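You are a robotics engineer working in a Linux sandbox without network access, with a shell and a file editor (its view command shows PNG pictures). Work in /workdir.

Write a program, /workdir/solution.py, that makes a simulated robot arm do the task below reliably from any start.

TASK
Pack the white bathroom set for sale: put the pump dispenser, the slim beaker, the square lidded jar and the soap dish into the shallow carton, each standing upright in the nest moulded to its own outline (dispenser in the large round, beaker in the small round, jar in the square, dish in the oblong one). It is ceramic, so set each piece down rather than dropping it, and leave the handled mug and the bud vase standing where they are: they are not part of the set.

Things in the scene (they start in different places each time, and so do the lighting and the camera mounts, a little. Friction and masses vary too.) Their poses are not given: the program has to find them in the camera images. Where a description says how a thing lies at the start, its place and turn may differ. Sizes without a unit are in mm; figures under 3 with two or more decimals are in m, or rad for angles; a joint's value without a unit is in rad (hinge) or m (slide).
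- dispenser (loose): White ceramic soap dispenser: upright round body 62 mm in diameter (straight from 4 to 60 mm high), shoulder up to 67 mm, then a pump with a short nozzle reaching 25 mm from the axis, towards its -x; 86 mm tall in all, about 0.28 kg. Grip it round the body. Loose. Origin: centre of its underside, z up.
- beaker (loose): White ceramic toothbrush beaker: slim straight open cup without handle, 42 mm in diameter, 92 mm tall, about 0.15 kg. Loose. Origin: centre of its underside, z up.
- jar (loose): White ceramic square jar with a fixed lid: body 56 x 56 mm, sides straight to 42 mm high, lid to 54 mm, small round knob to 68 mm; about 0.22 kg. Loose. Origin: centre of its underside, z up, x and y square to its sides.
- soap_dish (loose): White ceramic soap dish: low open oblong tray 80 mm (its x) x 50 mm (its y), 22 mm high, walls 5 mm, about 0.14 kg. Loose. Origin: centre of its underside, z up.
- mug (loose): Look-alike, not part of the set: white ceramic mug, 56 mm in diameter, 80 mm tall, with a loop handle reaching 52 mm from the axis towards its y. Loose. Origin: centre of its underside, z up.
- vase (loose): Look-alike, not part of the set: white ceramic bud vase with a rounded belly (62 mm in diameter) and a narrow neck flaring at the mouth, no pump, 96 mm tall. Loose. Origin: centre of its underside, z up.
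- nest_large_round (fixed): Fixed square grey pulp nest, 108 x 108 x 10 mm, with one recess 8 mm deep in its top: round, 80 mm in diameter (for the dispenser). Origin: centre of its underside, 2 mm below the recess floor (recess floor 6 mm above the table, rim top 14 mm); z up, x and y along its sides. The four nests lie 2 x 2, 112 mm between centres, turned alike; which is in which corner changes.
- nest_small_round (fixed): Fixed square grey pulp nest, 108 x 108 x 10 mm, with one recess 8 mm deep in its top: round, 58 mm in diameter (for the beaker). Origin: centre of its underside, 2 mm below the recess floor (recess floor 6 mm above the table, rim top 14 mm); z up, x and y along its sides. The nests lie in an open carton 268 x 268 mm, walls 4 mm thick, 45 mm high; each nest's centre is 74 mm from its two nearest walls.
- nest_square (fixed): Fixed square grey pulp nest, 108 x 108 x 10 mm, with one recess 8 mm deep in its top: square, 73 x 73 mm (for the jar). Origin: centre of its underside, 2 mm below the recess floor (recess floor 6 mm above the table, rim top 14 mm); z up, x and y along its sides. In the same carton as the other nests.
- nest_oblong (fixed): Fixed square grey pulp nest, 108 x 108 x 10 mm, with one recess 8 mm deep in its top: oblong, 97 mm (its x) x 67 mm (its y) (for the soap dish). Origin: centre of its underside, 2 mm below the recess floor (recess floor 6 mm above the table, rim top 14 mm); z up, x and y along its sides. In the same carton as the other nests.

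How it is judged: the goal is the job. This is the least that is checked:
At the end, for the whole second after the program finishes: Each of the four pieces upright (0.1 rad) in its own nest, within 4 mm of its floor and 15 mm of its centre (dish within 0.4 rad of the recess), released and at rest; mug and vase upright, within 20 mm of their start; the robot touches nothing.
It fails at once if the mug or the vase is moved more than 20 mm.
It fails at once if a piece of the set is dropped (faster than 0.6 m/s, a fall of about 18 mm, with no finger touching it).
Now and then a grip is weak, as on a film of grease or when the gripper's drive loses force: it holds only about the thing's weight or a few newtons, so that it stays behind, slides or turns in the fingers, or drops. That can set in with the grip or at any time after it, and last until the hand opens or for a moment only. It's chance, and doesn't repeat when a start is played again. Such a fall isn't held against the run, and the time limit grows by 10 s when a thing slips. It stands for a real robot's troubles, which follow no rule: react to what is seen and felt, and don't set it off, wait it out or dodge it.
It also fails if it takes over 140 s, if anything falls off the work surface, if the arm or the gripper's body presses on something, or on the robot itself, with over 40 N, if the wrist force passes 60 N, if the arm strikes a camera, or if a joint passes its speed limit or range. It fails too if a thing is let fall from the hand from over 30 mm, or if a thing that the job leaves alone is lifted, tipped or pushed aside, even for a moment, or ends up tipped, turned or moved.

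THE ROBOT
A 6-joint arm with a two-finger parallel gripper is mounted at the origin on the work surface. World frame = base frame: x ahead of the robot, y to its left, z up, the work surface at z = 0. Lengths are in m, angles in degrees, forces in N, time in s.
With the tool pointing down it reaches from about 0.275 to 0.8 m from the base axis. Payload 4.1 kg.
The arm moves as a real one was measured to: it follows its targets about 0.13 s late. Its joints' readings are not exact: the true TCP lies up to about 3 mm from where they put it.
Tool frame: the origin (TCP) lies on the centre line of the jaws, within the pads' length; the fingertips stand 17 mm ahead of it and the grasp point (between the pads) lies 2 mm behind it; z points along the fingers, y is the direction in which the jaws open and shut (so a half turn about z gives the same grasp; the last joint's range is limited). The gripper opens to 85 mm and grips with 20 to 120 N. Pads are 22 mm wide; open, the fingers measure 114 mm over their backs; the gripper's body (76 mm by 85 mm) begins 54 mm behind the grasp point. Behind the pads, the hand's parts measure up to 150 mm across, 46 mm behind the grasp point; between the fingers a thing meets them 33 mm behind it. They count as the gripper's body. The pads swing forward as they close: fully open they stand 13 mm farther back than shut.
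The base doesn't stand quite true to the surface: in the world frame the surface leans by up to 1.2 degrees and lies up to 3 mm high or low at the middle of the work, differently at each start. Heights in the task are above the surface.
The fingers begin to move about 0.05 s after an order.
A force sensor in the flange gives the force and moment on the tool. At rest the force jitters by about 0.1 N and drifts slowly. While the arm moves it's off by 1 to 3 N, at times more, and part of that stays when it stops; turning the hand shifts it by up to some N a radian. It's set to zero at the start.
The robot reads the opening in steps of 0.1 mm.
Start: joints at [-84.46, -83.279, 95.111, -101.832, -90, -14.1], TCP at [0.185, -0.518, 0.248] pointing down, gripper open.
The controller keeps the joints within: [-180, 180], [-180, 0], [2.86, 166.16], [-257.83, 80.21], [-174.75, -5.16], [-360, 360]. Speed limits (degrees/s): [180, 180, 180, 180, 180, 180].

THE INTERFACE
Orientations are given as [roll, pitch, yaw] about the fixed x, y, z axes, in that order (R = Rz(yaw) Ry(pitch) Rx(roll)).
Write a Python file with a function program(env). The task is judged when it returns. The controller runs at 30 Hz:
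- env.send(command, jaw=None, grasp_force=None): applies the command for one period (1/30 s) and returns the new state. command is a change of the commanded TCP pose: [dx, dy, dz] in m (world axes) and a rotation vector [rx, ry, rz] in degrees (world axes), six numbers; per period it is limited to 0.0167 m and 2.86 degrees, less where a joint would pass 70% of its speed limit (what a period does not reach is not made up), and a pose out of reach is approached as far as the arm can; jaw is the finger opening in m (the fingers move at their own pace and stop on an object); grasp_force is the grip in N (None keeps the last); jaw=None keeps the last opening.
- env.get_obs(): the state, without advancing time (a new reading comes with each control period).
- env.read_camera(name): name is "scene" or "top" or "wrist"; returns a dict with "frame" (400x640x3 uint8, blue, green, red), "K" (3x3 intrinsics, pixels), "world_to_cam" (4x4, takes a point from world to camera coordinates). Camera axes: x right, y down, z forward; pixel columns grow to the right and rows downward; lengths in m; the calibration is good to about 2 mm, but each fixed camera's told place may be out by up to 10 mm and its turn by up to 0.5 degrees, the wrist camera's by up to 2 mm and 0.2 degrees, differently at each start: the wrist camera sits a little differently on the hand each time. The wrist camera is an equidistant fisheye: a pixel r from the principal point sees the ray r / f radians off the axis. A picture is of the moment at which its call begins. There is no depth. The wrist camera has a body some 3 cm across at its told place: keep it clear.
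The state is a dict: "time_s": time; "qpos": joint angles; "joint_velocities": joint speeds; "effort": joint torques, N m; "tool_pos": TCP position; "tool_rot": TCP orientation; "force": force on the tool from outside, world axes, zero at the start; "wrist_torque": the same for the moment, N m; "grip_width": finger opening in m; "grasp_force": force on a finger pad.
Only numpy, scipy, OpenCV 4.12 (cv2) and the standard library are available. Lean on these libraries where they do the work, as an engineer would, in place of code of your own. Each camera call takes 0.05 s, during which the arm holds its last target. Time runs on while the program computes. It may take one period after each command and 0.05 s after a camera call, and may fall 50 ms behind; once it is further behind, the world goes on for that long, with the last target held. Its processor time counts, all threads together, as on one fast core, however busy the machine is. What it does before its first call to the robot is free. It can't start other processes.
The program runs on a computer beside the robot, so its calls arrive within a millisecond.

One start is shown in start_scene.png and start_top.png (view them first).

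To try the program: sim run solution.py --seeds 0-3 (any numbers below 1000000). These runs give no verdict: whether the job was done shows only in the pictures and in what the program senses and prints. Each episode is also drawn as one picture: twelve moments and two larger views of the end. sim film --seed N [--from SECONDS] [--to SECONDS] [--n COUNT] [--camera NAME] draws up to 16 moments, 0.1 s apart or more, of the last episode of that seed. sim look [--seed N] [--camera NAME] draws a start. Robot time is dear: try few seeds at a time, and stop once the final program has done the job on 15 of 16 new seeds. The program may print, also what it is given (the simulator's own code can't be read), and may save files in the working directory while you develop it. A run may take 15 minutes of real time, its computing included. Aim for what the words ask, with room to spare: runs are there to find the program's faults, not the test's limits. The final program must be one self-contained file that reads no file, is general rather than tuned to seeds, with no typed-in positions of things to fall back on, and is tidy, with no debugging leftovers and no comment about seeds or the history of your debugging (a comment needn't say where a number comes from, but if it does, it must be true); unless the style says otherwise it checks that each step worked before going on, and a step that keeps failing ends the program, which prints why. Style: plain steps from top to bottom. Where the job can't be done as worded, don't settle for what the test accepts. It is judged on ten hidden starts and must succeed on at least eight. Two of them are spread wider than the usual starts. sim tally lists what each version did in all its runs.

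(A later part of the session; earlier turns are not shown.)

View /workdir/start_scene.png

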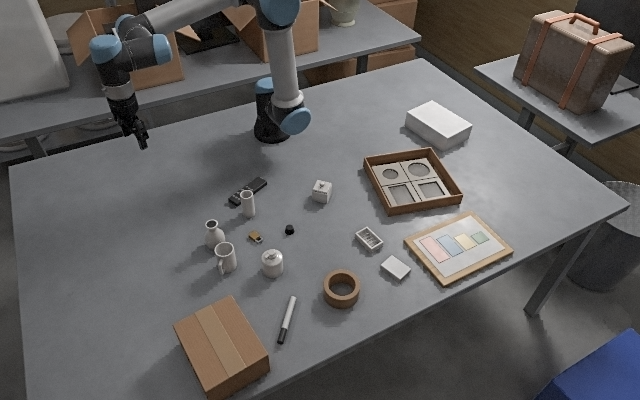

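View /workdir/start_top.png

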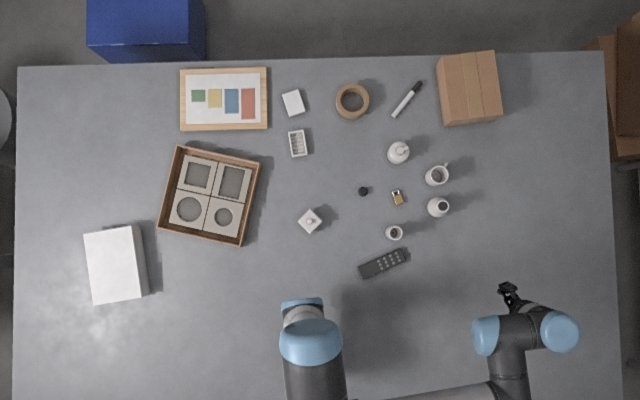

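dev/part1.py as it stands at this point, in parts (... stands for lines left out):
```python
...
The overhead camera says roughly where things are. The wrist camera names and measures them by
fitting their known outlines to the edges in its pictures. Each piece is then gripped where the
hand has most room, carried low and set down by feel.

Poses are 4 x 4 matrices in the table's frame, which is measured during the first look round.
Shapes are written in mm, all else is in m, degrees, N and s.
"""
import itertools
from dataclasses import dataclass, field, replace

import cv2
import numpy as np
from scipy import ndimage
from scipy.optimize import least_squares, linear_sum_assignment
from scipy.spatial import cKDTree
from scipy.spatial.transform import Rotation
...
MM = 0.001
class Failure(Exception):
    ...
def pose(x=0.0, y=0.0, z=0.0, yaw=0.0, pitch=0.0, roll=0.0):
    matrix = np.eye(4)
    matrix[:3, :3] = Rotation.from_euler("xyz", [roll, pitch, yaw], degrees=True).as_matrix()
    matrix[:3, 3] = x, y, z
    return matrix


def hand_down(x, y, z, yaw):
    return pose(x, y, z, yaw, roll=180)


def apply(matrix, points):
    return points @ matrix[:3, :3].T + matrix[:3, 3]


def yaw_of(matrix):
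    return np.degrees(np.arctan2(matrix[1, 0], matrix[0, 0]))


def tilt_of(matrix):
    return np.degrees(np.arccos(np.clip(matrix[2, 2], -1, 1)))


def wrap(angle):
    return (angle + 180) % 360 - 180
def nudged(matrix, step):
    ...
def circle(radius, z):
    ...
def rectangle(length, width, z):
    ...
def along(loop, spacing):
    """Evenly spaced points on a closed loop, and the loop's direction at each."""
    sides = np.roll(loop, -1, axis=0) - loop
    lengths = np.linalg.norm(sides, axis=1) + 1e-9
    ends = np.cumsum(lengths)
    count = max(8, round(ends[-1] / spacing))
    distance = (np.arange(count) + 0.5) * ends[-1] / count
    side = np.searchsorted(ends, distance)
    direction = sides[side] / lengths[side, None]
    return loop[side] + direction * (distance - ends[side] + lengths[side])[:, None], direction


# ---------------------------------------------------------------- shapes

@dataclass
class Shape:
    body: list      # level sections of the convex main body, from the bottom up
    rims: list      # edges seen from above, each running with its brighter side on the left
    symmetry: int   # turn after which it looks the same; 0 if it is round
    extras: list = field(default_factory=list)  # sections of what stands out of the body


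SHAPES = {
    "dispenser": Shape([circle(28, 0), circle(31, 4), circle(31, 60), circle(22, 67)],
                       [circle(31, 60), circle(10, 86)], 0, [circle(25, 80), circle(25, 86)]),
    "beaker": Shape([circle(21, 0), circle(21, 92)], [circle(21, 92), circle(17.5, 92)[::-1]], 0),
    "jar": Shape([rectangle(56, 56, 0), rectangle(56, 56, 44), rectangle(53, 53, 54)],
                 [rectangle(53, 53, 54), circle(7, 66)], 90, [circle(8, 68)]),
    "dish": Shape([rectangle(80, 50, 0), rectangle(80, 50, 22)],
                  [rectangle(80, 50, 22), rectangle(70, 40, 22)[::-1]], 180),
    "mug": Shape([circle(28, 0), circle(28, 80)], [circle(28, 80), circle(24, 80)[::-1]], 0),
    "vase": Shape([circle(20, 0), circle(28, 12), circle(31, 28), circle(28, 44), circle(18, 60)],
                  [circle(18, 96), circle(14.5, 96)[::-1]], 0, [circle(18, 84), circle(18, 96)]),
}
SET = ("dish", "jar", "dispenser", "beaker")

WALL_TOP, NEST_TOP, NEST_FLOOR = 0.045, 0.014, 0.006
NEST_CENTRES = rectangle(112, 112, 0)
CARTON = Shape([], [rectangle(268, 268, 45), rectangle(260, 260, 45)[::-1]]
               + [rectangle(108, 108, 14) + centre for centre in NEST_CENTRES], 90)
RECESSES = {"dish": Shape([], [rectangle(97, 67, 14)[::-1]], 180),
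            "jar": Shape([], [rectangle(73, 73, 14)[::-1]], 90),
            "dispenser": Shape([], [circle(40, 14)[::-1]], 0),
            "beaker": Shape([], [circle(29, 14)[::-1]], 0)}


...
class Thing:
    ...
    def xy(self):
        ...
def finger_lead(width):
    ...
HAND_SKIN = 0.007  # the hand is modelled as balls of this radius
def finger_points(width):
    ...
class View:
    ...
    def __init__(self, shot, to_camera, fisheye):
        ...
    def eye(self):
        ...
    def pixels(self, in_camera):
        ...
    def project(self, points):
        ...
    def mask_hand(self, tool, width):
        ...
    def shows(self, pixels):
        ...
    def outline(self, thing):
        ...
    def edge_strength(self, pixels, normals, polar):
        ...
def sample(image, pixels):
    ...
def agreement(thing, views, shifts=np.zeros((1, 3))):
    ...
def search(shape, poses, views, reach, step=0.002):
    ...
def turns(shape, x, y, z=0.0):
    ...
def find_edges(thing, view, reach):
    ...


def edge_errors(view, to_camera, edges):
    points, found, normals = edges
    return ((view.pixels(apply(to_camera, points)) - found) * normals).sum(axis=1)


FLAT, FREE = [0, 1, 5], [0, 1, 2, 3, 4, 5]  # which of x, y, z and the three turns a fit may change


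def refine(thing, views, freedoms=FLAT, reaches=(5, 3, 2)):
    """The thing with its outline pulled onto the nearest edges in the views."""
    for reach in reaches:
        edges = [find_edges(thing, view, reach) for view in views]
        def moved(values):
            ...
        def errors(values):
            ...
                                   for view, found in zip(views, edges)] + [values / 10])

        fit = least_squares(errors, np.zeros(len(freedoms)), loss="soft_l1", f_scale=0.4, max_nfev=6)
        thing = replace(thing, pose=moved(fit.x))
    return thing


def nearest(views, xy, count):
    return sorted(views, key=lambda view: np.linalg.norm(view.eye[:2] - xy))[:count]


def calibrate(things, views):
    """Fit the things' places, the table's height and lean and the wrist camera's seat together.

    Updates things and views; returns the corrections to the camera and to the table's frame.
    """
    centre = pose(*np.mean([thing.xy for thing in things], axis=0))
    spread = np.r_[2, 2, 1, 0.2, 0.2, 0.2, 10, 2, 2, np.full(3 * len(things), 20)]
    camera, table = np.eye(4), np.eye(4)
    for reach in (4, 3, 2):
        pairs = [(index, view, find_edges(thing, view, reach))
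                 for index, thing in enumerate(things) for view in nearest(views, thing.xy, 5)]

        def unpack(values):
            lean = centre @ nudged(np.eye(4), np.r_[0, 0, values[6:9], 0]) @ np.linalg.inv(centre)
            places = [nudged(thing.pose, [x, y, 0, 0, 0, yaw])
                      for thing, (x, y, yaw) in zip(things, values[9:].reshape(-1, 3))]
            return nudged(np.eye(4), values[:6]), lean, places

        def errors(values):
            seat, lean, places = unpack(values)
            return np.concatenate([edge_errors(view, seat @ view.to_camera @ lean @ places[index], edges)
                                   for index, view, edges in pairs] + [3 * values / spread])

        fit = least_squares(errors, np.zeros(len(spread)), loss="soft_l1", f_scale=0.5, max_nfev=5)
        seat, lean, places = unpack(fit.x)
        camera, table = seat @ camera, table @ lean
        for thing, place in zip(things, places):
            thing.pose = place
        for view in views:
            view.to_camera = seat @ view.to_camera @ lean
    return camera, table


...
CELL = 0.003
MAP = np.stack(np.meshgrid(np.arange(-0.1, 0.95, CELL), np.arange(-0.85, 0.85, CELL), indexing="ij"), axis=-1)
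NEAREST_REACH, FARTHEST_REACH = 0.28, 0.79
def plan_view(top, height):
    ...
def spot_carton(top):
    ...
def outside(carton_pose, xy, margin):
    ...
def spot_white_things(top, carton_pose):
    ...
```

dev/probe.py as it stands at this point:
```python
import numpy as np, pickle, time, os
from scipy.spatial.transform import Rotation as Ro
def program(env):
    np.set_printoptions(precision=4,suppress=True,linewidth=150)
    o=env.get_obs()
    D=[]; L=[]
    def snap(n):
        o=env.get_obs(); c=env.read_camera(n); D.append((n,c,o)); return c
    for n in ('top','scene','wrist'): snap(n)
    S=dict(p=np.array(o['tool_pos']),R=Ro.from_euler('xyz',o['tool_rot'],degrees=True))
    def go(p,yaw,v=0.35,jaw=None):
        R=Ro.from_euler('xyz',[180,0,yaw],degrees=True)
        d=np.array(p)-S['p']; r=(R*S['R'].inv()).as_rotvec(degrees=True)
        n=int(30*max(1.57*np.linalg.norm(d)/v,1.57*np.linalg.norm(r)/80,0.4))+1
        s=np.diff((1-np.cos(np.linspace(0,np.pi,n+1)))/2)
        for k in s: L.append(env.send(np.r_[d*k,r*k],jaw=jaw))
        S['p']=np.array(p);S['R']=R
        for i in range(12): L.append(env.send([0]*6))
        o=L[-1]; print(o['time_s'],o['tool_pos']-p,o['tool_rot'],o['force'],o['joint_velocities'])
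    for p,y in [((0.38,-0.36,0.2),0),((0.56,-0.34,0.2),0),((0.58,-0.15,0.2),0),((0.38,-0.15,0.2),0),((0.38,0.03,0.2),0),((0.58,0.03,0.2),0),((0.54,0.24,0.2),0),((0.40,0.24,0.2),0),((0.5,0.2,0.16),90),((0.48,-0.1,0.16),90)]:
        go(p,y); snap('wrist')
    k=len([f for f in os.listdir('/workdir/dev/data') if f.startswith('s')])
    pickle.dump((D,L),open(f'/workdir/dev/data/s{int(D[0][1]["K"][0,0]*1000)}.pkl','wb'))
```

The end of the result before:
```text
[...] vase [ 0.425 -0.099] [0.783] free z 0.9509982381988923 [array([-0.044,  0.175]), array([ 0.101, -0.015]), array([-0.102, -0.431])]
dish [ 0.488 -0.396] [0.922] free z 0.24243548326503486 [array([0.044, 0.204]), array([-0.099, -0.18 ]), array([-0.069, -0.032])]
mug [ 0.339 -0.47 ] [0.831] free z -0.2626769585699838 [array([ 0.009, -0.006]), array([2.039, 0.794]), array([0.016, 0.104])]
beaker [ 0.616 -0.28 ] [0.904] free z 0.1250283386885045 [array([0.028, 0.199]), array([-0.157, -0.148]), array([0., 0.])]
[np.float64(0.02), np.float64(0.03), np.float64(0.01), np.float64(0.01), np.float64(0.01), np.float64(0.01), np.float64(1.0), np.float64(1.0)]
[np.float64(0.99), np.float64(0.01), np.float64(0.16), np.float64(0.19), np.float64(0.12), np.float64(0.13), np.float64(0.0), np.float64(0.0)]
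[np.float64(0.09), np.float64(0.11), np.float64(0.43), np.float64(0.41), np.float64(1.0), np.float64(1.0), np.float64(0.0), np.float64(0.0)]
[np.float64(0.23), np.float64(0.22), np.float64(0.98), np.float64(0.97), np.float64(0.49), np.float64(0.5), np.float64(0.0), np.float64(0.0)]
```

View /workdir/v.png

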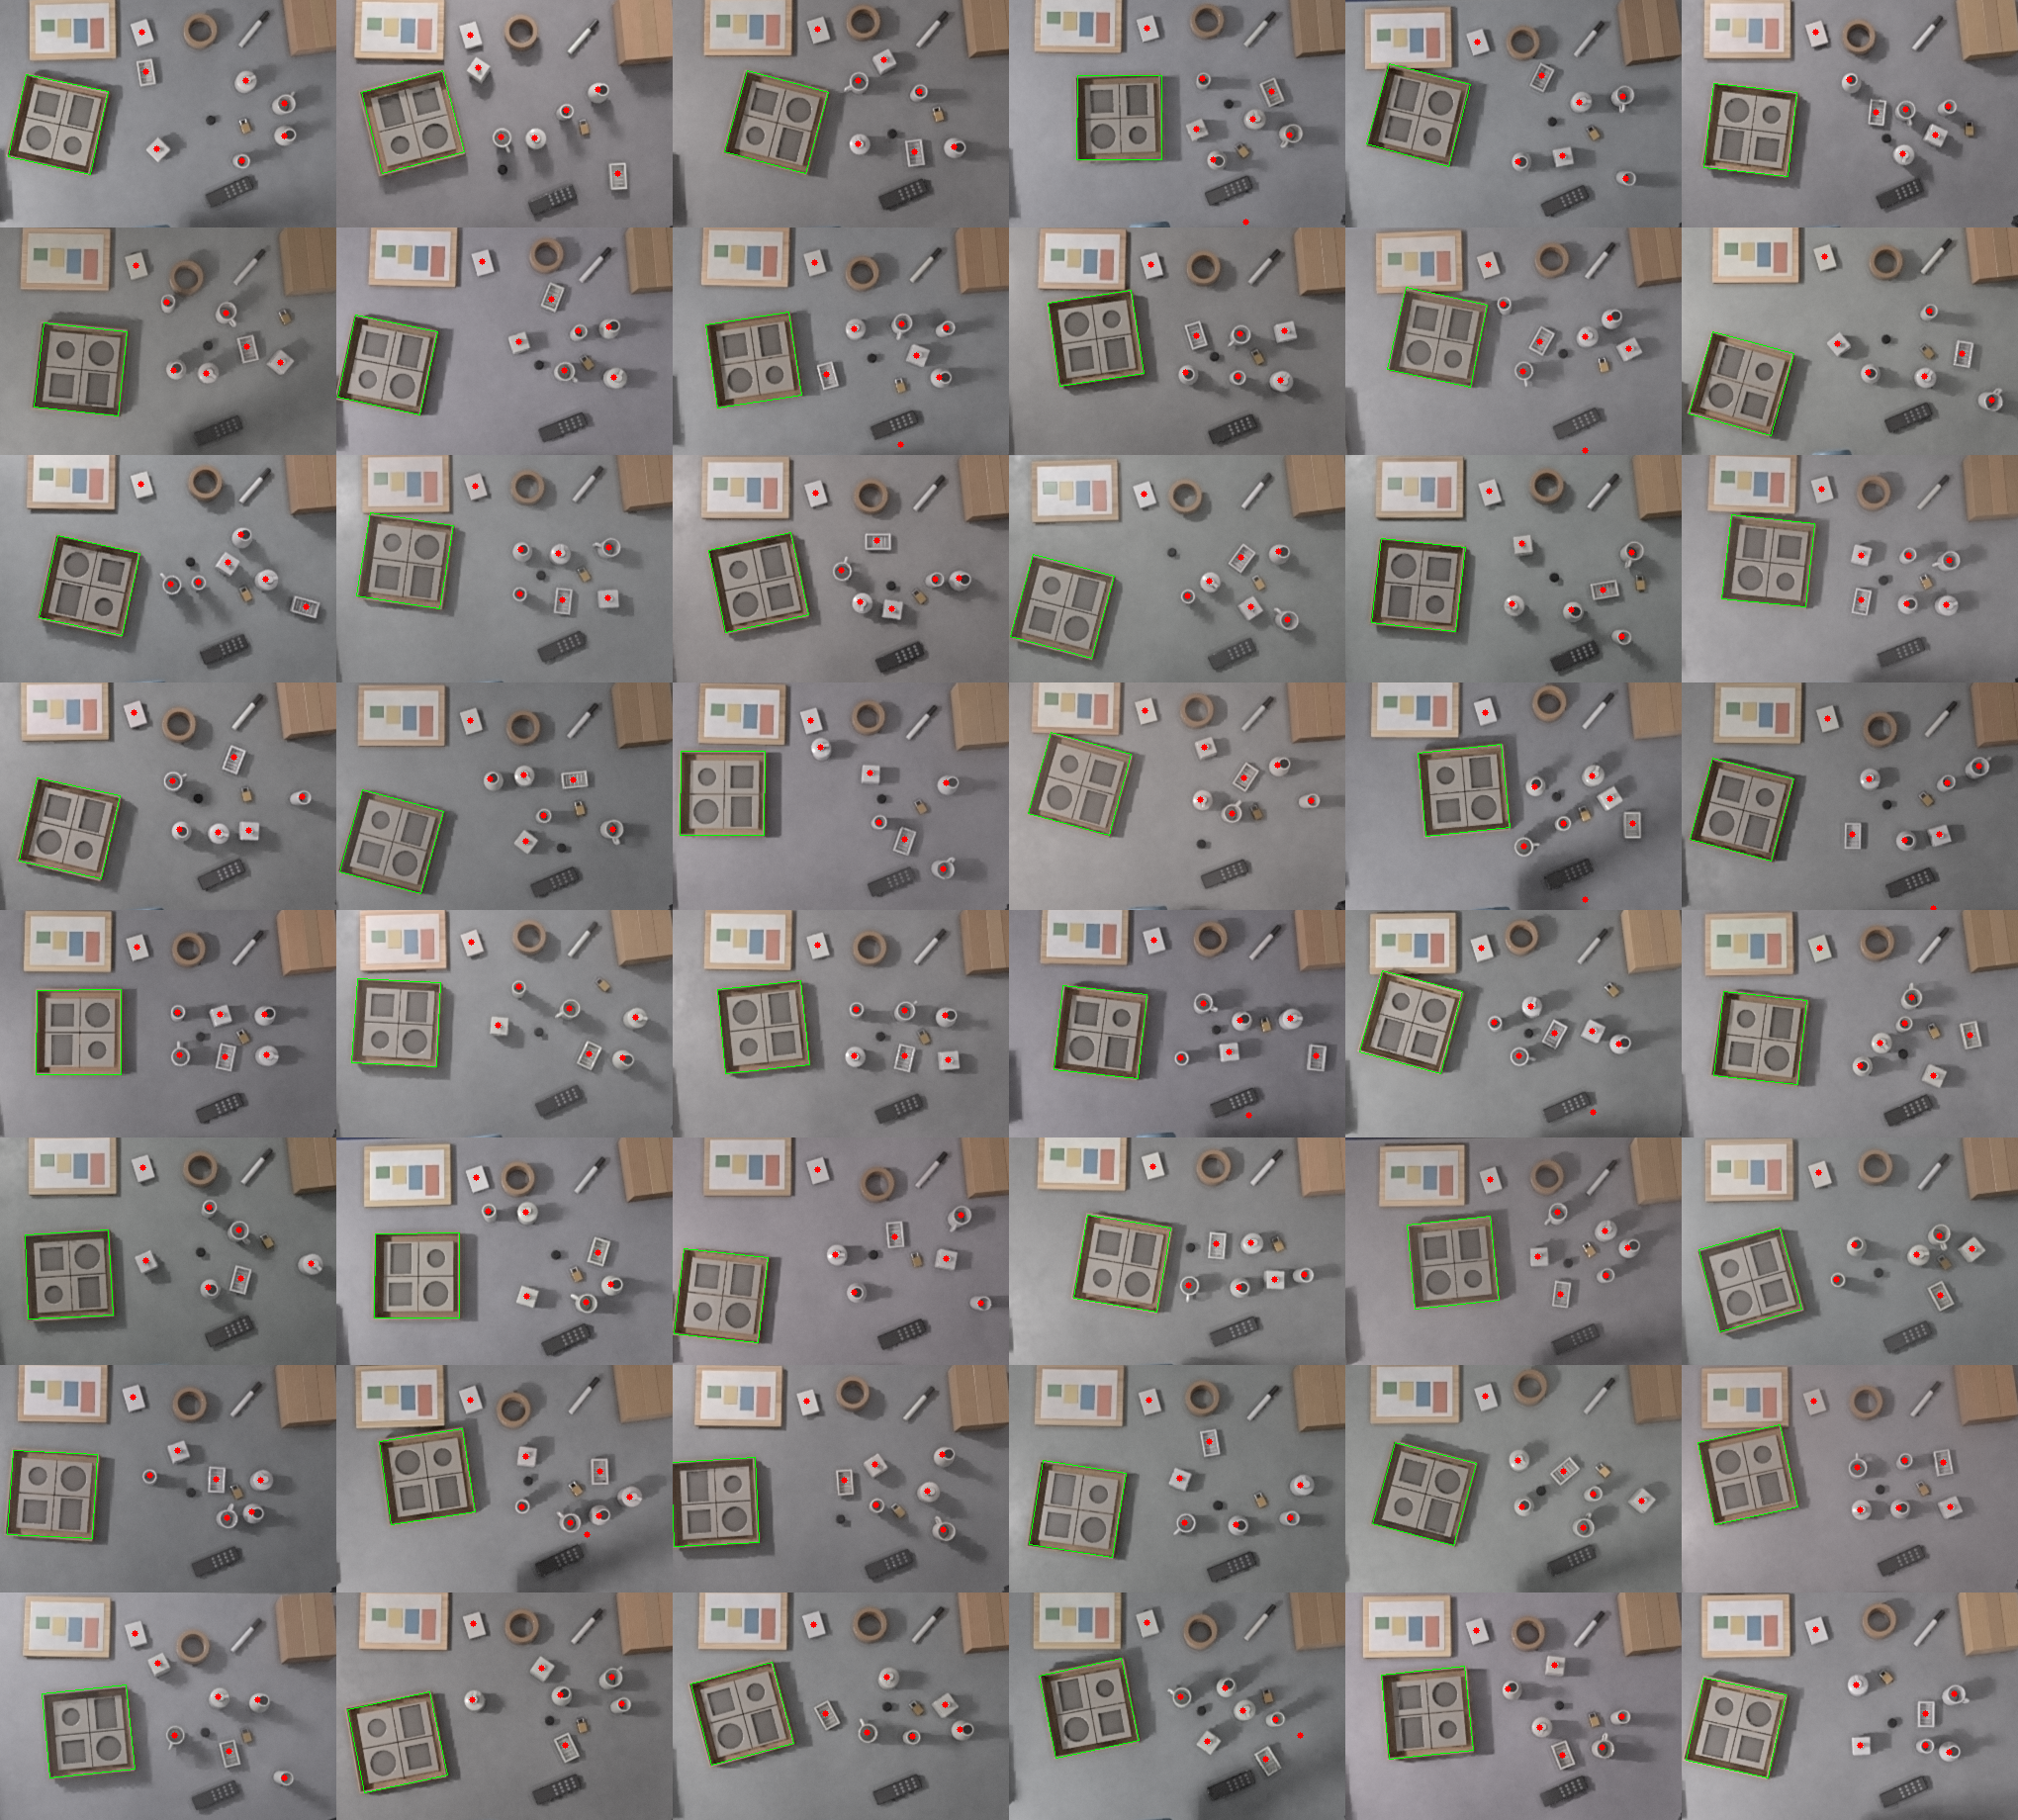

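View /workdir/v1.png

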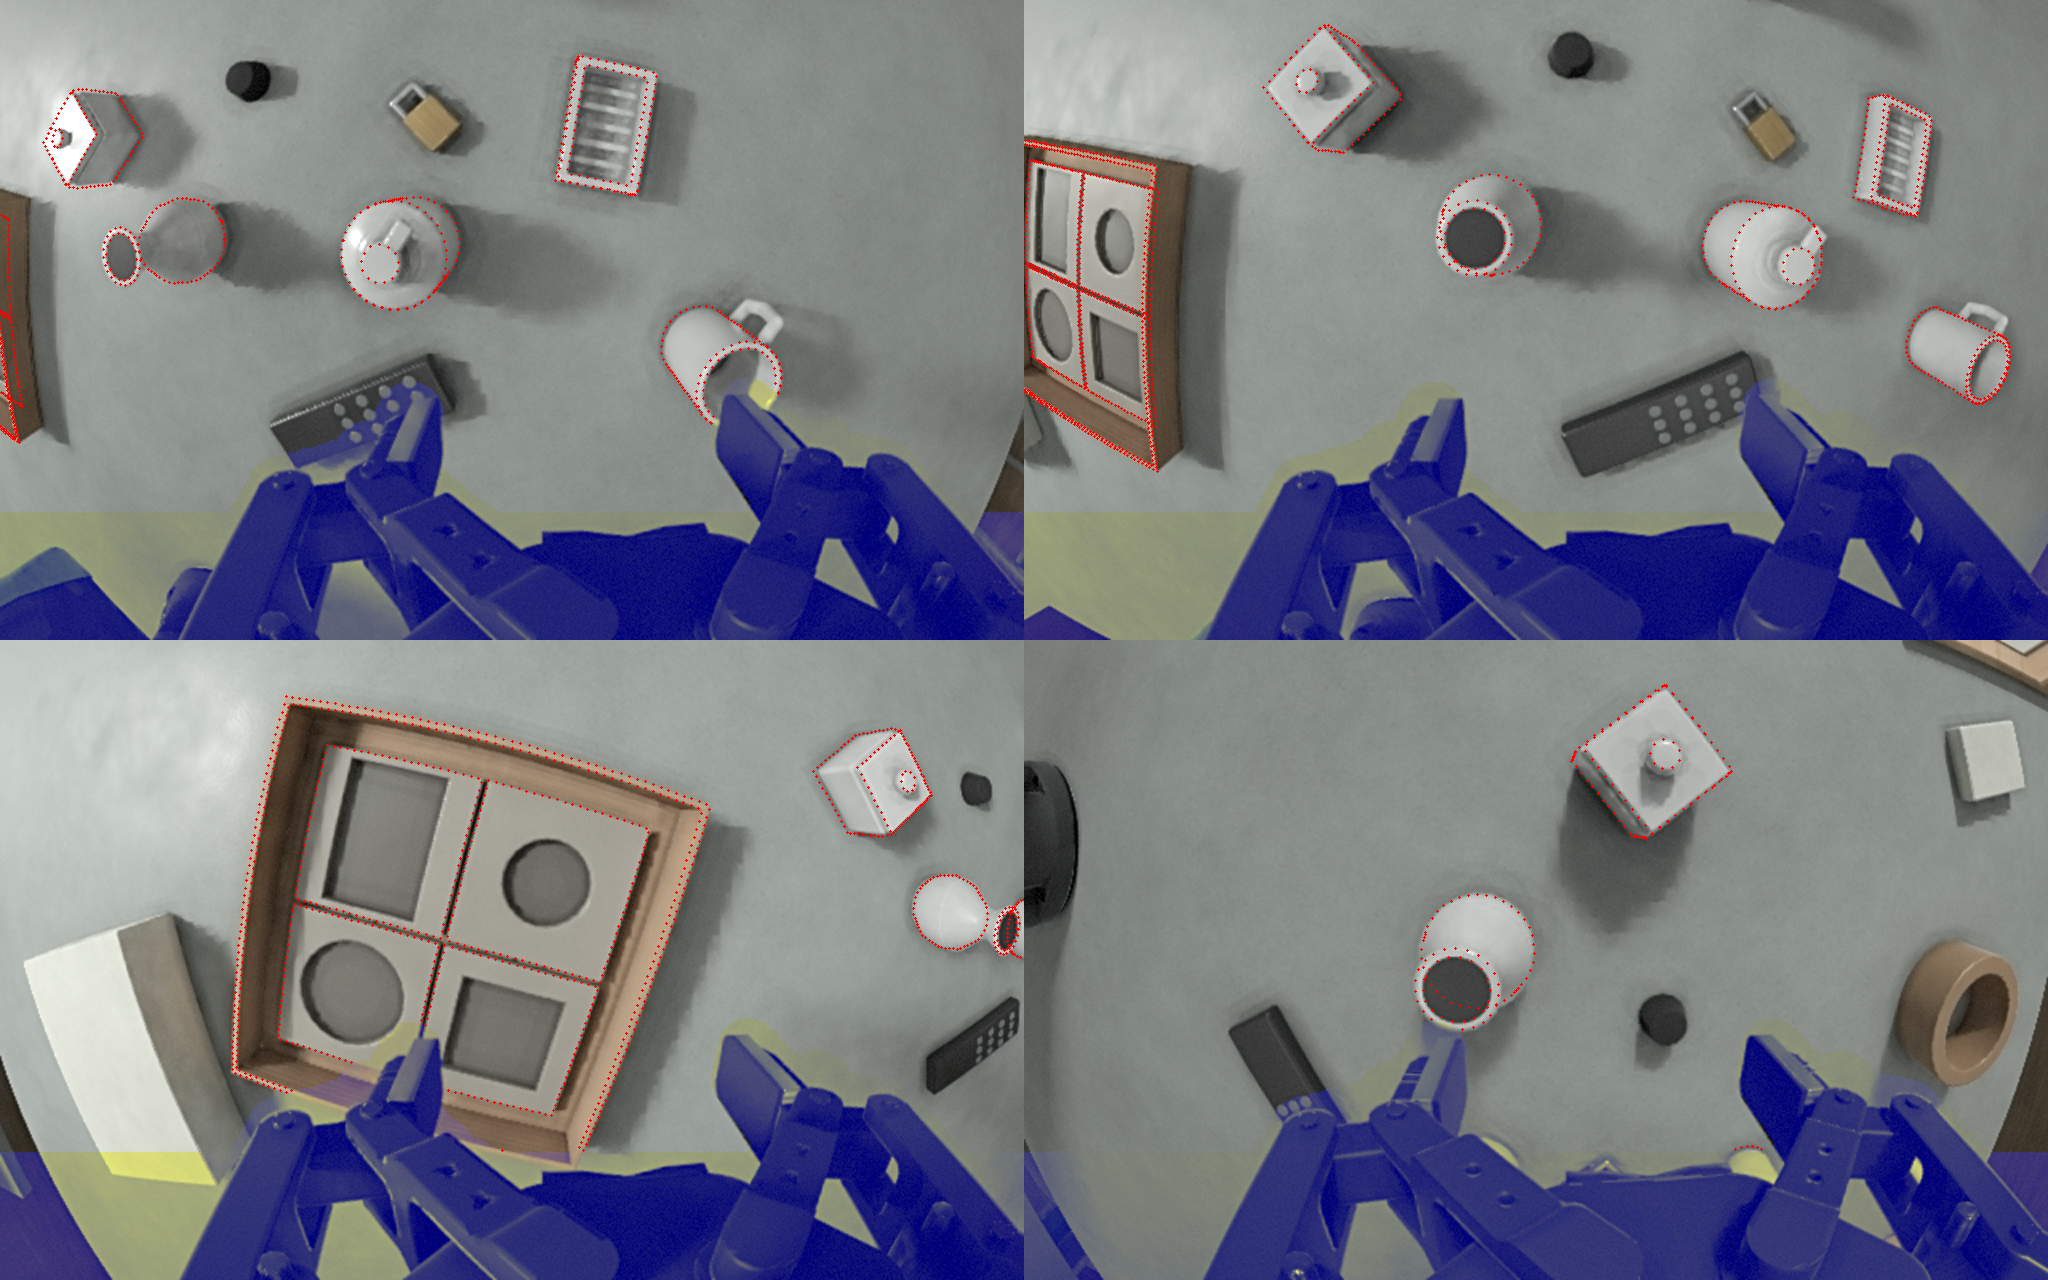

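```bash
cd /workdir; cat >> dev/t_w.py <<'E'
print('rim scan')
def scan(x,mk,rs,zs,n=4):
    vs=nearest(V,x.xy,n); best=[]
    for r in rs:
        for z in zs:
            t=Thing(Shape([],[mk(r,z)],0),x.pose); s=0;c=0
            for v in vs:
                p,px,nn,po=v.outline(t)
                if len(p): s+=np.sqrt(v.edge_strength(px[None],nn,po)).sum();c+=len(p)
            best.append((round(s/c,2),r,z))
    return np.array(sorted(best)[-3:][::-1]).tolist()
A=np.arange
print('wall out',scan(car,lambda r,z:rectangle(r,r,z),A(258,274,1),A(38,52,1)))
print('wall out rev',scan(car,lambda r,z:rectangle(r,r,z)[::-1],A(258,274,1),A(38,52,1)))
print('wall in',scan(car,lambda r,z:rectangle(r,r,z)[::-1],A(252,266,1),A(38,52,1)))
print('nest',scan(Thing(None,car.pose@pose(*NEST_CENTRES[0])),lambda r,z:rectangle(r,r,z),A(102,112,.5),A(8,20,1)))
print('rec',scan(Thing(None,car.pose@pose(*NEST_CENTRES[0])),lambda r,z:circle(r,z)[::-1],A(26,32,.25),A(8,20,1)))
print('lid',scan(th['jar'],lambda r,z:rectangle(r,r,z),A(48,58,.5),A(48,58,1)))
print('knob',scan(th['jar'],circle,A(4,10,.5),A(60,70,1)))
print('pump',scan(th['dispenser'],circle,A(7,13,.5),A(80,90,1)))
print('sh',scan(th['dispenser'],circle,A(28,33,.5),A(55,66,1)))
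for k,r,z in (('beaker',21,92),('mug',28,80),('vase',18,96)):
    print(k,scan(th[k],circle,A(r-2,r+2,.25),A(z-4,z+4,1)),scan(th[k],lambda r,z:circle(r,z)[::-1],A(r-6,r-1,.25),A(z-4,z+4,1)))
E
OMP_NUM_THREADS=1 python3 dev/t_w.py | sed -n '/rim scan/,$p'
```

```text
rim scan
wall out [[2.85, 268.0, 46.0], [2.79, 268.0, 45.0], [2.77, 267.0, 46.0]]
wall out rev [[3.87, 260.0, 45.0], [3.83, 259.0, 45.0], [3.82, 260.0, 44.0]]
wall in [[3.87, 260.0, 45.0], [3.83, 259.0, 45.0], [3.82, 260.0, 44.0]]
nest [[4.86, 108.0, 14.0], [4.85, 108.5, 13.0], [4.82, 108.5, 14.0]]
rec [[4.95, 28.75, 13.0], [4.92, 29.0, 13.0], [4.92, 28.75, 14.0]]
lid [[3.83, 50.5, 54.0], [3.82, 51.5, 53.0], [3.82, 50.5, 53.0]]
knob [[2.87, 7.0, 66.0], [2.83, 6.5, 66.0], [2.82, 7.0, 67.0]]
pump [[2.39, 10.5, 84.0], [2.35, 10.5, 85.0], [2.35, 10.5, 83.0]]
sh [[2.94, 30.5, 61.0], [2.9, 30.5, 62.0], [2.9, 30.0, 62.0]]
beaker [[3.69, 20.75, 92.0], [3.69, 20.5, 92.0], [3.66, 20.75, 91.0]] [[4.43, 17.0, 92.0], [4.42, 16.75, 92.0], [4.39, 17.0, 91.0]]
mug [[3.03, 27.75, 79.0], [3.02, 28.25, 80.0], [3.02, 28.0, 80.0]] [[3.36, 23.5, 79.0], [3.36, 23.25, 79.0], [3.35, 23.75, 79.0]]
vase [[3.45, 18.5, 96.0], [3.41, 18.5, 95.0], [3.37, 18.25, 96.0]] [[6.14, 14.5, 97.0], [6.1, 14.5, 96.0], [6.07, 14.75, 96.0]]
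```

```bash
cd /workdir; python3 - <<'E'
s=open('dev/part1.py').read()
def rep(a,b):
    global s
    assert s.count(a)==1,a
    s=s.replace(a,b)
rep('circle(10, 86)], 0','circle(10.5, 85)], 0')
rep('circle(17.5, 92)','circle(17, 92)')
rep('''[rectangle(56, 56, 0), rectangle(56, 56, 44), rectangle(53, 53, 54)],
                 [rectangle(53, 53, 54)''','''[rectangle(56, 56, 0), rectangle(56, 56, 43), rectangle(51, 51, 54)],
                 [rectangle(51, 51, 54)''')
rep('circle(24, 80)','circle(23.5, 80)')
rep('[circle(18, 96), circle(14.5, 96)[::-1]], 0, [circle(18, 84), circle(18, 96)]','[circle(18.5, 96), circle(14.5, 96)[::-1]], 0, [circle(26, 54), circle(19, 96)]')
rep('[circle(25, 80), circle(25, 86)]','[circle(25, 86)]')
rep('''CARTON = Shape([], [rectangle(268, 268, 45), rectangle(260, 260, 45)[::-1]]
               + [rectangle(108, 108, 14) + centre for centre in NEST_CENTRES], 90)''','''CARTON = Shape([], [rectangle(260, 260, 45)[::-1]] + [rectangle(108, 108, 14) + at for at in NEST_CENTRES],
               90, [rectangle(268, 268, 45), rectangle(260, 260, 45)])''')
rep('''SET = (''','''HANDLE = Shape([rectangle(9, reach - 28, z) + [0, (reach + 28) / 2 * MM, 0]
                for reach, z in ((42, 14), (52, 28), (52, 54), (42, 68))], [], 360)
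SET = (''')
rep('''def hand_down(x, y, z, yaw):
    return pose(x, y, z, yaw, roll=180)
''','''def hand_pose(place):
    """The tool's pose at a place [x, y, z, yaw, pitch, roll]; with no pitch or roll it points down."""
    return pose(*place[:5], place[5] + 180)


def hand_place(matrix):
    roll, pitch, yaw = Rotation.from_matrix(matrix[:3, :3]).as_euler("xyz", degrees=True)
    return np.r_[matrix[:3, 3], yaw, pitch, wrap(roll - 180)]
''')
rep('''def yaw_of(matrix):
    return np.degrees(np.arctan2(matrix[1, 0], matrix[0, 0]))


''','')
rep('''import itertools
''','')
open('dev/part1.py','w').write(s)
E
cat > dev/part2.py <<'E'


def spot_clutter(top, carton_pose, known):
    """Points on the sides of all other things on the table, their heights guessed from their widths."""
    lightness, colour, _ = plan_view(top, 0.02)
    mask = ((lightness < 0.5) | (lightness > 1.25) | (colour > 13)) & outside(carton_pose, MAP, 0.015)
    for xy in known:
        mask &= np.linalg.norm(MAP - xy, axis=2) > 0.052
    mask = ndimage.binary_opening(ndimage.binary_fill_holes(mask), iterations=2)
    labels, count = ndimage.label(mask)
    widths = 2 * CELL * ndimage.maximum(ndimage.distance_transform_edt(mask), labels, np.arange(count + 1))
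    border = mask & ~ndimage.binary_erosion(mask)
    return columns(np.c_[MAP[border], np.minimum(0.01 + 0.5 * widths[labels[border]], 0.09)])


# ---------------------------------------------------------------- planning

TRAVEL_HEIGHT = 0.14          # of the TCP: the empty hand passes over everything
LOW, HIGH = 0.065, 0.12       # of a carried piece's underside: over the carton's wall, over everything
OPEN, PAD_GAP = 0.085, 0.006  # full opening; gap between each pad and the piece on the way in and out
LEAST_ROOM, AMPLE_ROOM = 0.002, 0.014
HAND_BODY = np.vstack([along(rectangle(62, 71, z), 0.01)[0] for z in (-63, -80, -110, -150)]
                      + [circle(14, -118)[::4] + [0.068, -0.019, 0]])  # the last is the wrist camera


def columns(tops):
    """Points that fill the space below the given ones."""
    points = (tops[:, None] - np.arange(0, 0.12, 0.005)[:, None] * [0, 0, 1]).reshape(-1, 3)
    return points[points[:, 2] > 0]


def skin(shape, spacing):
    return np.vstack([along(section, spacing)[0] for section in shape.body + shape.extras])


@dataclass
class Grip:
    tool: np.ndarray  # the tool's pose in the piece's frame
    width: float
    cost: float       # 0 for the best kind of grip

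    @property
    def opening(self):
        return min(self.width + 2 * PAD_GAP, OPEN)


def grips(name):
    """All ways to hold a piece. Leaning ones are for a piece that has fallen over."""
    def grip(width, yaw, z, cost=0.0, x=0, y=0, lean=0):
        return Grip(pose(yaw=yaw) @ hand_pose([x * MM, y * MM, z * MM, 0, lean, 0]), width * MM, cost)

    if name == "dish":
        across = [grip(50, yaw, 26, abs(x) / 50, x) for yaw in (0, 180) for x in (0, -12, 12)]
        side_wall = [grip(5, yaw, 29, 0.5, y=y) for yaw in (0, 180) for y in (-22.5, 22.5)]
        end_wall = [grip(5, yaw, 29, 0.7, y=y) for yaw in (90, 270) for y in (-37.5, 37.5)]
        return across + side_wall + end_wall
    if name == "jar":
        ways = [(33, 0, 0, 0), (44, 0.3, 0, 0), (33, 0.3, -12, 0), (33, 0.3, 12, 0)]
        ways += [(38, 0.2 + abs(lean) / 60, 0, lean) for lean in (-45, -25, 25, 45)]
        return [grip(56, yaw, z, cost, x, lean=lean) for yaw in range(0, 360, 90) for z, cost, x, lean in ways]
    width, height = {"dispenser": (62, 54), "beaker": (42, 61)}[name]
    return [grip(width, yaw, height, abs(lean) / 45, lean=lean) for yaw in range(0, 360, 10) for lean in (0, -45, 45)]


class Surroundings:
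    """What the hand must keep clear of while it deals with one piece."""

    def __init__(self, scene, name):
        self.carton = scene.carton
        others = [thing for other, thing in scene.things.items() if other != name] + [scene.carton]
        self.measured = cKDTree(columns(np.vstack([apply(one.pose, skin(one.shape, 0.005)) for one in others])))
        self.clutter = cKDTree(scene.clutter)
        self.bystanders = np.array([scene.things["mug"].xy, scene.things["vase"].xy])

    def room(self, points, tree, most):
        return min(tree.query(points, distance_upper_bound=most)[0].min(), most)

    def hand_cost(self, tool, opening):
        """How cramped the open hand is at this pose; infinite if it cannot be there."""
        place = hand_place(tool)
        wrist = np.linalg.norm(apply(tool, np.array([0, 0, -0.26]))[:2])
        if abs(place[4]) > 55 or abs(place[5]) > 20 or not NEAREST_REACH < wrist < FARTHEST_REACH:
            return np.inf
        points = apply(tool, np.vstack([finger_points(opening), HAND_BODY]))
        floor = np.where(outside(self.carton.pose, points[:, :2], 0), 0, NEST_TOP)
        room, clutter_room = (self.room(points, tree, AMPLE_ROOM + HAND_SKIN) - HAND_SKIN
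                              for tree in (self.measured, self.clutter))
        if room < LEAST_ROOM or (points[:, 2] - floor).min() < HAND_SKIN:
            return np.inf
        return 3 * (1 - room / AMPLE_ROOM) ** 2 + 0.7 * (1 - clutter_room / AMPLE_ROOM) ** 2

    def best_drop(self, nest, grip, yaw):
        """Cost and place of the hand with the piece standing in its nest, coming from this yaw."""
        options = []
        for turn in range(0, 360, nest.shape.symmetry or 15):
            tool = nest.pose @ pose(z=NEST_FLOOR, yaw=turn) @ grip.tool
            place = hand_place(tool)
            place[3] = yaw + wrap(place[3] - yaw)
            options.append((self.hand_cost(tool, grip.opening) + abs(place[3] - yaw) / 400, place))
        return min(options, key=lambda option: option[0])

    def best_route(self, shape, grip, start, drop):
        """Cost and places of a level way to above the drop: low and round the tall things if it can be."""
        body = np.vstack([apply(np.linalg.inv(grip.tool), skin(shape, 0.01)), finger_points(grip.width)])
        t = np.linspace(0, 1, 25)[:, None]
        straight = np.r_[start[:4], drop[4:]] * (1 - t) + drop * t
        offsets = np.array([pose(*place[:2], 0) @ hand_pose(np.r_[0, 0, drop[2:3], place[3:]])
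                            for place in straight * [0, 0, 1, 1, 1, 1]])
        swept = np.array([apply(offset, body) for offset in offsets]) - [0, 0, NEST_FLOOR]
        options = []
        for bend in np.mgrid[-4:5, -4:5].reshape(2, -1).T * 0.08:
            xy = straight[:, :2] + 2 * t * (1 - t) * bend
            distance = np.linalg.norm(xy[1:-1], axis=1)
            if NEAREST_REACH < distance.min() and distance.max() < FARTHEST_REACH:
                gaps = np.linalg.norm(xy[:, None] - self.bystanders, axis=2).min(axis=1)
                clutter_gaps = self.clutter.query(np.c_[xy, np.full(len(xy), 0.01)])[0]
                risk = 4 * np.maximum(1 - gaps / 0.13, 0).mean() + np.maximum(1 - clutter_gaps / 0.05, 0).mean()
                cost = np.linalg.norm(np.diff(xy, axis=0), axis=1).sum() + risk
                options += [(cost, LOW, xy), (cost + 0.6, HIGH, xy)]
        for cost, height, xy in sorted(options, key=lambda option: option[0]):
            points = swept + np.c_[xy, np.full(len(xy), height)][:, None]
            wanted = 0.018 if height == LOW else 0
            wanted = min(wanted, self.room(points[[0, -1]], self.measured, 0.02) - 0.002)
            if self.room(points, self.measured, 0.02) >= wanted:
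                return cost, np.c_[xy, straight[:, 2] - NEST_FLOOR + height, straight[:, 3:]]
        raise Failure("there is no way to the nest within reach")


def plan_piece(scene, name):
    """Cost and grip of the best way to pack this piece now."""
    piece, around = scene.things[name], Surroundings(scene, name)
    picks = []
    for grip in grips(name):
        place = hand_place(piece.pose @ grip.tool)
        cost = grip.cost + around.hand_cost(piece.pose @ grip.tool, grip.opening) + abs(place[3]) / 600
        if np.isfinite(cost) and abs(place[3]) < 135:
            picks.append((cost, grip, place))
    best = (np.inf, None, None, None)
    for cost, grip, place in sorted(picks, key=lambda pick: pick[0])[:8]:
        drop_cost, drop = around.best_drop(scene.nests[name], grip, place[3])
        if cost + drop_cost < best[0]:
            best = (cost + drop_cost, grip, place, drop)
    cost, grip, place, drop = best
    if grip is not None:
        cost += around.best_route(piece.shape, grip, place, drop)[0] / 2
    return cost, grip


# ---------------------------------------------------------------- the robot

RATE = 30
GRIP_FORCE = 30


class Robot:
    """Moves the hand between places given in the table's frame."""

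    def __init__(self, env):
        self.env, self.state = env, env.get_obs()
        self.table, self.camera_seat = np.eye(4), np.eye(4)
        self.target = self.tool  # the commanded pose, in the world's frame
        self.place = hand_place(self.target)
        self.jaw = OPEN

    @property
    def tool(self):
        roll, pitch, yaw = self.state["tool_rot"]
        return np.linalg.inv(self.table) @ pose(*self.state["tool_pos"], yaw, pitch, roll)

    @property
    def width(self):
        return self.state["grip_width"]

    @property
    def force(self):
        return np.array(self.state["force"])

    def step(self, place):
        wanted = self.table @ hand_pose(place)
        shift = wanted[:3, 3] - self.target[:3, 3]
        turn = Rotation.from_matrix(wanted[:3, :3] @ self.target[:3, :3].T).as_rotvec(degrees=True)
        share = 1 / max(1, np.linalg.norm(shift) / 0.016, np.linalg.norm(turn) / 2.8)
        self.state = self.env.send(np.r_[shift, turn] * share, jaw=self.jaw, grasp_force=GRIP_FORCE)
        self.target, self.place = nudged(self.target, np.r_[shift / MM, turn] * share), np.array(place, float)

    def wait(self, seconds):
        for _ in range(round(seconds * RATE)):
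            self.step(self.place)

    def move(self, places, speed=0.35, stop=lambda: False):
        """Go smoothly through the places, at this top speed. False if stop() cut it short."""
        path = np.vstack([self.place, places])
        legs = np.diff(path, axis=0)
        times = np.maximum(np.linalg.norm(legs[:, :3], axis=1) / speed, np.linalg.norm(legs[:, 3:], axis=1) / 75)
        times = np.r_[0, np.cumsum(times + 1e-6)]
        ramp = min(0.4, 2 * np.sqrt(times[-1]) * 0.4)
        clock = np.arange(0.5, (times[-1] + ramp) * RATE + 1) / RATE
        pace = np.clip(np.minimum(clock, clock[-1] + clock[0] - clock) / ramp, 0, 1)
        for progress in np.cumsum(pace) / pace.sum() * times[-1]:
            self.step([np.interp(progress, times, column) for column in path.T])
            if stop():
                return False
        return True

    def move_to_height(self, z, speed=0.2, stop=lambda: False):
        return self.move(np.r_[self.place[:2], z, self.place[3:]], speed, stop)

    def lower(self, z, speed, limit):
        """Go straight down to z, but halt on meeting a force above limit. True if it met one."""
        rest = self.force

        def met():
            return self.force[2] - rest[2] > limit or np.linalg.norm(self.force - rest) > limit + 6

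        if self.move_to_height(z, speed, met):
            for _ in range(6):
                if met():
                    break
                self.step(self.place)
            else:
                return False
        self.step(np.r_[self.place[:2], self.tool[2, 3], self.place[3:]])
        self.wait(0.15)
        return True

    def set_jaw(self, opening):
        """Open or close the fingers and wait until they stand still."""
        self.jaw = opening
        self.wait(0.15)
        for _ in range(2 * RATE):
            before = self.width
            self.wait(0.07)
            if abs(self.width - before) < 0.00025:
                break

    def look(self, settle=0.3):
        self.wait(settle)
        shot = self.env.read_camera("wrist")
        view = View(shot, self.camera_seat @ shot["world_to_cam"] @ self.table, fisheye=True)
        view.mask_hand(self.tool, self.width)
        return view

    def look_at(self, xy, height=0.19, yaw=None):
        """A wrist picture with this point of the table near its middle."""
        yaw = np.degrees(np.arctan2(xy[1], xy[0])) / 2 if yaw is None else yaw
        at = xy - 0.03 * pose(yaw=yaw)[:2, 0]
        at *= np.clip(np.linalg.norm(at), NEAREST_REACH + 0.03, FARTHEST_REACH - 0.05) / np.linalg.norm(at)
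        self.move([*at, height, yaw, 0, 0])
        return self.look()

    def look_from_above(self):
        shot = self.env.read_camera("top")
        return View(shot, shot["world_to_cam"] @ self.table, fisheye=False)


# ---------------------------------------------------------------- the steps of the job

GOOD_MATCH = 0.55  # share of an outline that must lie on edges


@dataclass
class Scene:
    things: dict
    carton: Thing
    nests: dict
    clutter: np.ndarray


def best_assignment(candidates, views_of):
    """From a table of fitted things (a row for each place, a column for each kind), one of each kind."""
    scores = np.array([[agreement(thing, views_of(thing))[0] for thing in row] for row in candidates])
    kinds, rows = linear_sum_assignment(scores.T, maximize=True)
    return [(row, candidates[row][kind], scores[row, kind]) for kind, row in zip(kinds, rows)]


def survey(robot):
    """Find and name the six white things, the carton and its nests."""
    top = robot.look_from_above()
    rough_carton = spot_carton(top)
    spots = spot_white_things(top, rough_carton)
    if len(spots) < len(SHAPES):
        raise Failure(f"the overhead camera shows only {len(spots)} white things")

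    views, unseen = [], list(spots)
    while unseen:
        unseen.sort(key=lambda xy: np.linalg.norm(xy - robot.place[:2]) + xy[1])
        views.append(robot.look_at(unseen.pop(0)))
    centre = rough_carton[:2, 3]
    carton_views = [robot.look_at(centre - [0.03, 0.05], 0.24, 0), robot.look_at(centre + [0, 0.03], 0.24, -80)]
    views += carton_views

    def close_views(thing):
        return nearest(views, thing.xy + [0.03, 0], 2)

    carton = search(CARTON, [rough_carton @ pose(yaw=yaw) for yaw in range(-6, 7, 2)], carton_views, 0.03, 0.003)
    carton = refine(carton, carton_views, UPRIGHT)
    candidates = []
    for xy in spots:
        close = nearest(views, xy + [0.03, 0], 2)
        candidates.append([refine(search(shape, turns(shape, *xy), close, 0.033, 0.003), close, UPRIGHT, (5, 3))
                           for shape in SHAPES.values()])

    # Heights are free until the table has been measured; then every guess is weighed again standing on it.
    things = [thing for _, thing, _ in best_assignment(candidates, close_views)]
    robot.camera_seat, robot.table = calibrate(things + [carton], views)
    robot.place[:3] = robot.tool[:3, 3]
    candidates = [[refine(on_table(thing), close_views(thing)) for thing in row] for row in candidates]
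    found = dict(zip(SHAPES, best_assignment(candidates, close_views)))
    things = {name: thing for name, (_, thing, _) in found.items()}
    for name, (_, _, score) in found.items():
        if score < GOOD_MATCH:
            raise Failure(f"nothing on the table looks like the {name} (best match {score:.2f})")
    mug = things["mug"]
    things["handle"] = search(HANDLE, turns(HANDLE, *mug.xy), nearest(views, mug.xy, 4), 0)

    recesses = [[search(RECESSES[name], [carton.pose @ pose(*at, yaw) for yaw in (0, 90)], carton_views, 0)
                 for name in SET] for at in NEST_CENTRES]
    nests = {}
    for name, (_, nest, score) in zip(SET, best_assignment(recesses, lambda _: carton_views)):
        if score < GOOD_MATCH:
            raise Failure(f"no nest in the carton looks like the {name}'s (best match {score:.2f})")
        nests[name] = nest

    overhead_error = np.median([thing.xy - spots[row] for row, thing, _ in found.values()], axis=0)
    known = [spots[row] for row, _, _ in found.values()] + [apply(things["handle"].pose, np.array([0, 0.02, 0]))[:2] - overhead_error]
    clutter = spot_clutter(top, rough_carton, known) + np.r_[overhead_error, 0]
    return Scene(things, carton, nests, clutter)


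def see_in_hand(robot, shape, grip):
    """The grip as the wrist camera now sees it: a piece may slide down or swing between the pads."""
    view, tool = robot.look(0.25), robot.tool
    held = np.linalg.inv(grip.tool)
    slides = np.arange(-0.004, 0.05, 0.002)[:, None] * [0, 0, -1]
    swings = np.arange(-24, 25, 4)
    scores = np.array([agreement(Thing(shape, tool @ pose(pitch=swing) @ held), [view], slides) for swing in swings])
    doubt = 0.05 * (np.abs(slides[:, 2]) > 0.003) + 0.05 * (swings[:, None] != 0)
    swing, slide = np.unravel_index((scores - doubt).argmax(), scores.shape)
    print("  in hand", slides[slide, 2], swings[swing], scores[swing, slide].round(2), scores[6, 2].round(2), robot.width)  #DEV
    if doubt[swing, slide] == 0 or scores[swing, slide] < 0.4:
        return grip
    piece = pose(*slides[slide]) @ tool @ pose(pitch=swings[swing]) @ held
    return Grip(np.linalg.inv(piece) @ tool, robot.width, grip.cost)


def let_go(robot, grip):
    robot.set_jaw(grip.opening)
    robot.move_to_height(TRAVEL_HEIGHT)
    robot.jaw = OPEN


def set_down(robot, z):
    """Lower the held piece until it stands; z is where the hand should then be."""
    if robot.place[2] < z + 0.008 or not robot.lower(z + 0.006, 0.07, 7):
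        robot.lower(z - 0.004, 0.01, 4)
    print("  set down", round((robot.tool[2, 3] - z) / MM, 1), robot.force)  #DEV


def pick_up(robot, scene, name, grip):
    """Grip the piece and lift it just clear. Returns what went wrong, if anything."""
    piece = scene.things[name]
    place = hand_place(piece.pose @ grip.tool)
    robot.move([*place[:2], TRAVEL_HEIGHT, place[3], 0, 0])
    view = robot.look()
    seen = refine(piece, [view])
    print("  pre", (seen.xy - piece.xy) / MM, agreement(seen, [view]), place, grip.cost)  #DEV
    if agreement(seen, [view])[0] < GOOD_MATCH - 0.1:
        return "it is not where it was"
    scene.things[name] = seen

    place = hand_place(seen.pose @ grip.tool)
    robot.jaw = grip.opening
    robot.move(np.r_[place[:2], TRAVEL_HEIGHT, place[3:]])
    robot.set_jaw(grip.opening)
    if robot.lower(place[2], 0.1, 7):
        let_go(robot, grip)
        return "the hand met something on the way down"
    robot.set_jaw(0.0)
    if abs(robot.width - grip.width) > 0.004:
        let_go(robot, grip)
        return "the fingers did not close on it"

    robot.move_to_height(place[2] + 0.012, 0.05)
    if see_in_hand(robot, seen.shape, grip) is not grip or abs(robot.width - grip.width) > 0.004:
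        set_down(robot, place[2])
        let_go(robot, grip)
        return "it slipped as it was lifted"
    return None


def carry_and_place(robot, scene, name, grip):
    """Take the held piece to its nest and set it down. Returns what went wrong, if anything."""
    shape, nest, around = SHAPES[name], scene.nests[name], Surroundings(scene, name)
    _, drop = around.best_drop(nest, grip, robot.place[3])
    _, route = around.best_route(shape, grip, robot.place, drop)
    print("  route", route[0], route[12], drop)  #DEV
    width = robot.width

    def slipped():
        return abs(robot.width - width) > 0.003

    if not (robot.move_to_height(route[0, 2], 0.12, slipped) and robot.move(route, 0.2, slipped)):
        robot.wait(1)
        raise Failure(f"slip {robot.width}")
    grip = see_in_hand(robot, shape, grip)
    set_down(robot, drop[2])
    scene.things[name] = Thing(shape, robot.tool @ np.linalg.inv(grip.tool))
    let_go(robot, grip)
    view = robot.look()
    seen = refine(scene.things[name], [view])
    print("  placed", (seen.xy - nest.xy) / MM, agreement(seen, [view]), robot.state["time_s"])  #DEV
    return None


def program(env):
    robot = Robot(env)
    try:
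        scene = survey(robot)
        waiting = list(SET)
        while waiting:
            plans = {name: plan_piece(scene, name) for name in waiting}
            name = min(waiting, key=lambda name: plans[name][0] + 0.1 * SET.index(name))
            print(name, {k: round(v[0], 2) for k, v in plans.items()}, robot.state["time_s"])  #DEV
            grip = plans[name][1]
            if grip is None:
                raise Failure("no room")
            trouble = pick_up(robot, scene, name, grip) or carry_and_place(robot, scene, name, grip)
            if trouble:
                raise Failure(trouble)
            waiting.remove(name)
    except Failure as reason:
        print(f"Stopped: {reason}.")
E
python3 - <<'E'
s=open('/workdir/dev/part1.py').read()
s=s.replace('''FLAT, FREE = [0, 1, 5], [0, 1, 2, 3, 4, 5]  # which of x, y, z and the three turns a fit may change''','''# Which of x, y, z and the three turns a fit may change.
FLAT, UPRIGHT, FREE = [0, 1, 5], [0, 1, 2, 5], [0, 1, 2, 3, 4, 5]''')
s=s.replace('''def nearest(views''','''def on_table(thing):
    return replace(thing, pose=pose(z=-thing.pose[2, 3]) @ thing.pose)


def nearest(views''')
s=s.replace('''    Updates things and views; returns the corrections to the camera and to the table's frame.
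    """
    centre = pose(*np.mean([thing.xy for thing in things], axis=0))
''','''    Updates things and views; returns the corrections to the camera and to the table's frame.
    """
    centre = pose(*np.mean([thing.xy for thing in things], axis=0))
''')
s=s.replace('''    camera, table = np.eye(4), np.eye(4)
    for reach in (4, 3, 2):''','''    camera, table = np.eye(4), np.eye(4)
    for thing in things:
        thing.pose = on_table(thing).pose
    for reach in (7, 4, 3, 2):''')
open('/workdir/dev/main.py','w').write(s+open('/workdir/dev/part2.py').read())
E
cat > dev/harness.py <<'E'

# ---- dev recorder
import pickle, hashlib, traceback
np.set_printoptions(precision=3,suppress=True,linewidth=170)
_program=program
class Rec:
    def __init__(s,env): s.env=env; s.log=[]; s.shots=[]
    def get_obs(s): return s.env.get_obs()
    def send(s,c,jaw=None,grasp_force=None):
        o=s.env.send(c,jaw=jaw,grasp_force=grasp_force); s.log.append((o,jaw)); return o
    def read_camera(s,n):
        c=s.env.read_camera(n); s.shots.append((n,c,s.log[-1][0] if s.log else s.env.get_obs())); return c
def program(env):
    r=Rec(env)
    try: _program(r)
    except Exception: print(traceback.format_exc())
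    finally:
        k=hashlib.md5(r.shots[0][1]['world_to_cam'].tobytes()).hexdigest()[:5]
        print('rec',k); pickle.dump((r.shots,r.log),open(f'/workdir/dev/data/{k}.pkl','wb'))
E
cat > dev/run.sh <<'E'
cd /workdir; cat dev/main.py dev/harness.py $2 > dev/devrun.py; sim run dev/devrun.py --seeds $1
E
python3 - <<'E'
import sys; sys.path.insert(0,'/workdir/dev')
import main
E
sh dev/run.sh 5
```

```text
seed 5: ran (41.47 s, 4.23 s of it while the program computed)
  peaks (forces smoothed over 0.04 s; joint_speed as a share of its limit): {'wrist_N': 9.91, 'joint_speed': 0.52}
  printed:
    dispenser {'dish': np.float64(0.79), 'jar': np.float64(0.59), 'dispenser': np.float64(0.3), 'beaker': np.float64(0.66)} 13.375
      pre [-0.034 -0.163] [0.874] [ 0.408 -0.229  0.054  0.717  0.     0.   ] 0.0
      in hand -0.0 0 0.85 0.85 0.060828
      route [ 0.408 -0.229  0.125  8.559  0.     0.   ] [ 0.399 -0.043  0.122  8.185  0.     0.   ] [0.551 0.303 0.06  7.81  0.    0.   ]
      in hand -0.0 0 0.91 0.91 0.060828
      set down 0.3 [-1.991 -3.29   1.288]
      placed [ 0.423 -0.36 ] [0.923] 31.1583
    jar {'dish': np.float64(0.79), 'jar': np.float64(0.38), 'beaker': np.float64(0.66)} 31.1583
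      pre [-0.148  0.133] [0.807] [  0.469  -0.332   0.033 -25.737   0.      0.   ] 0
      in hand -0.004 -8 0.67 0.44 0.055499999999999994
      set down 0.2 [-0.332 -2.264  0.969]
    Stopped: it slipped as it was lifted.
    rec af417
seed 5 drawn, picture: /workdir/pics/film_5_5.png
1 run
```

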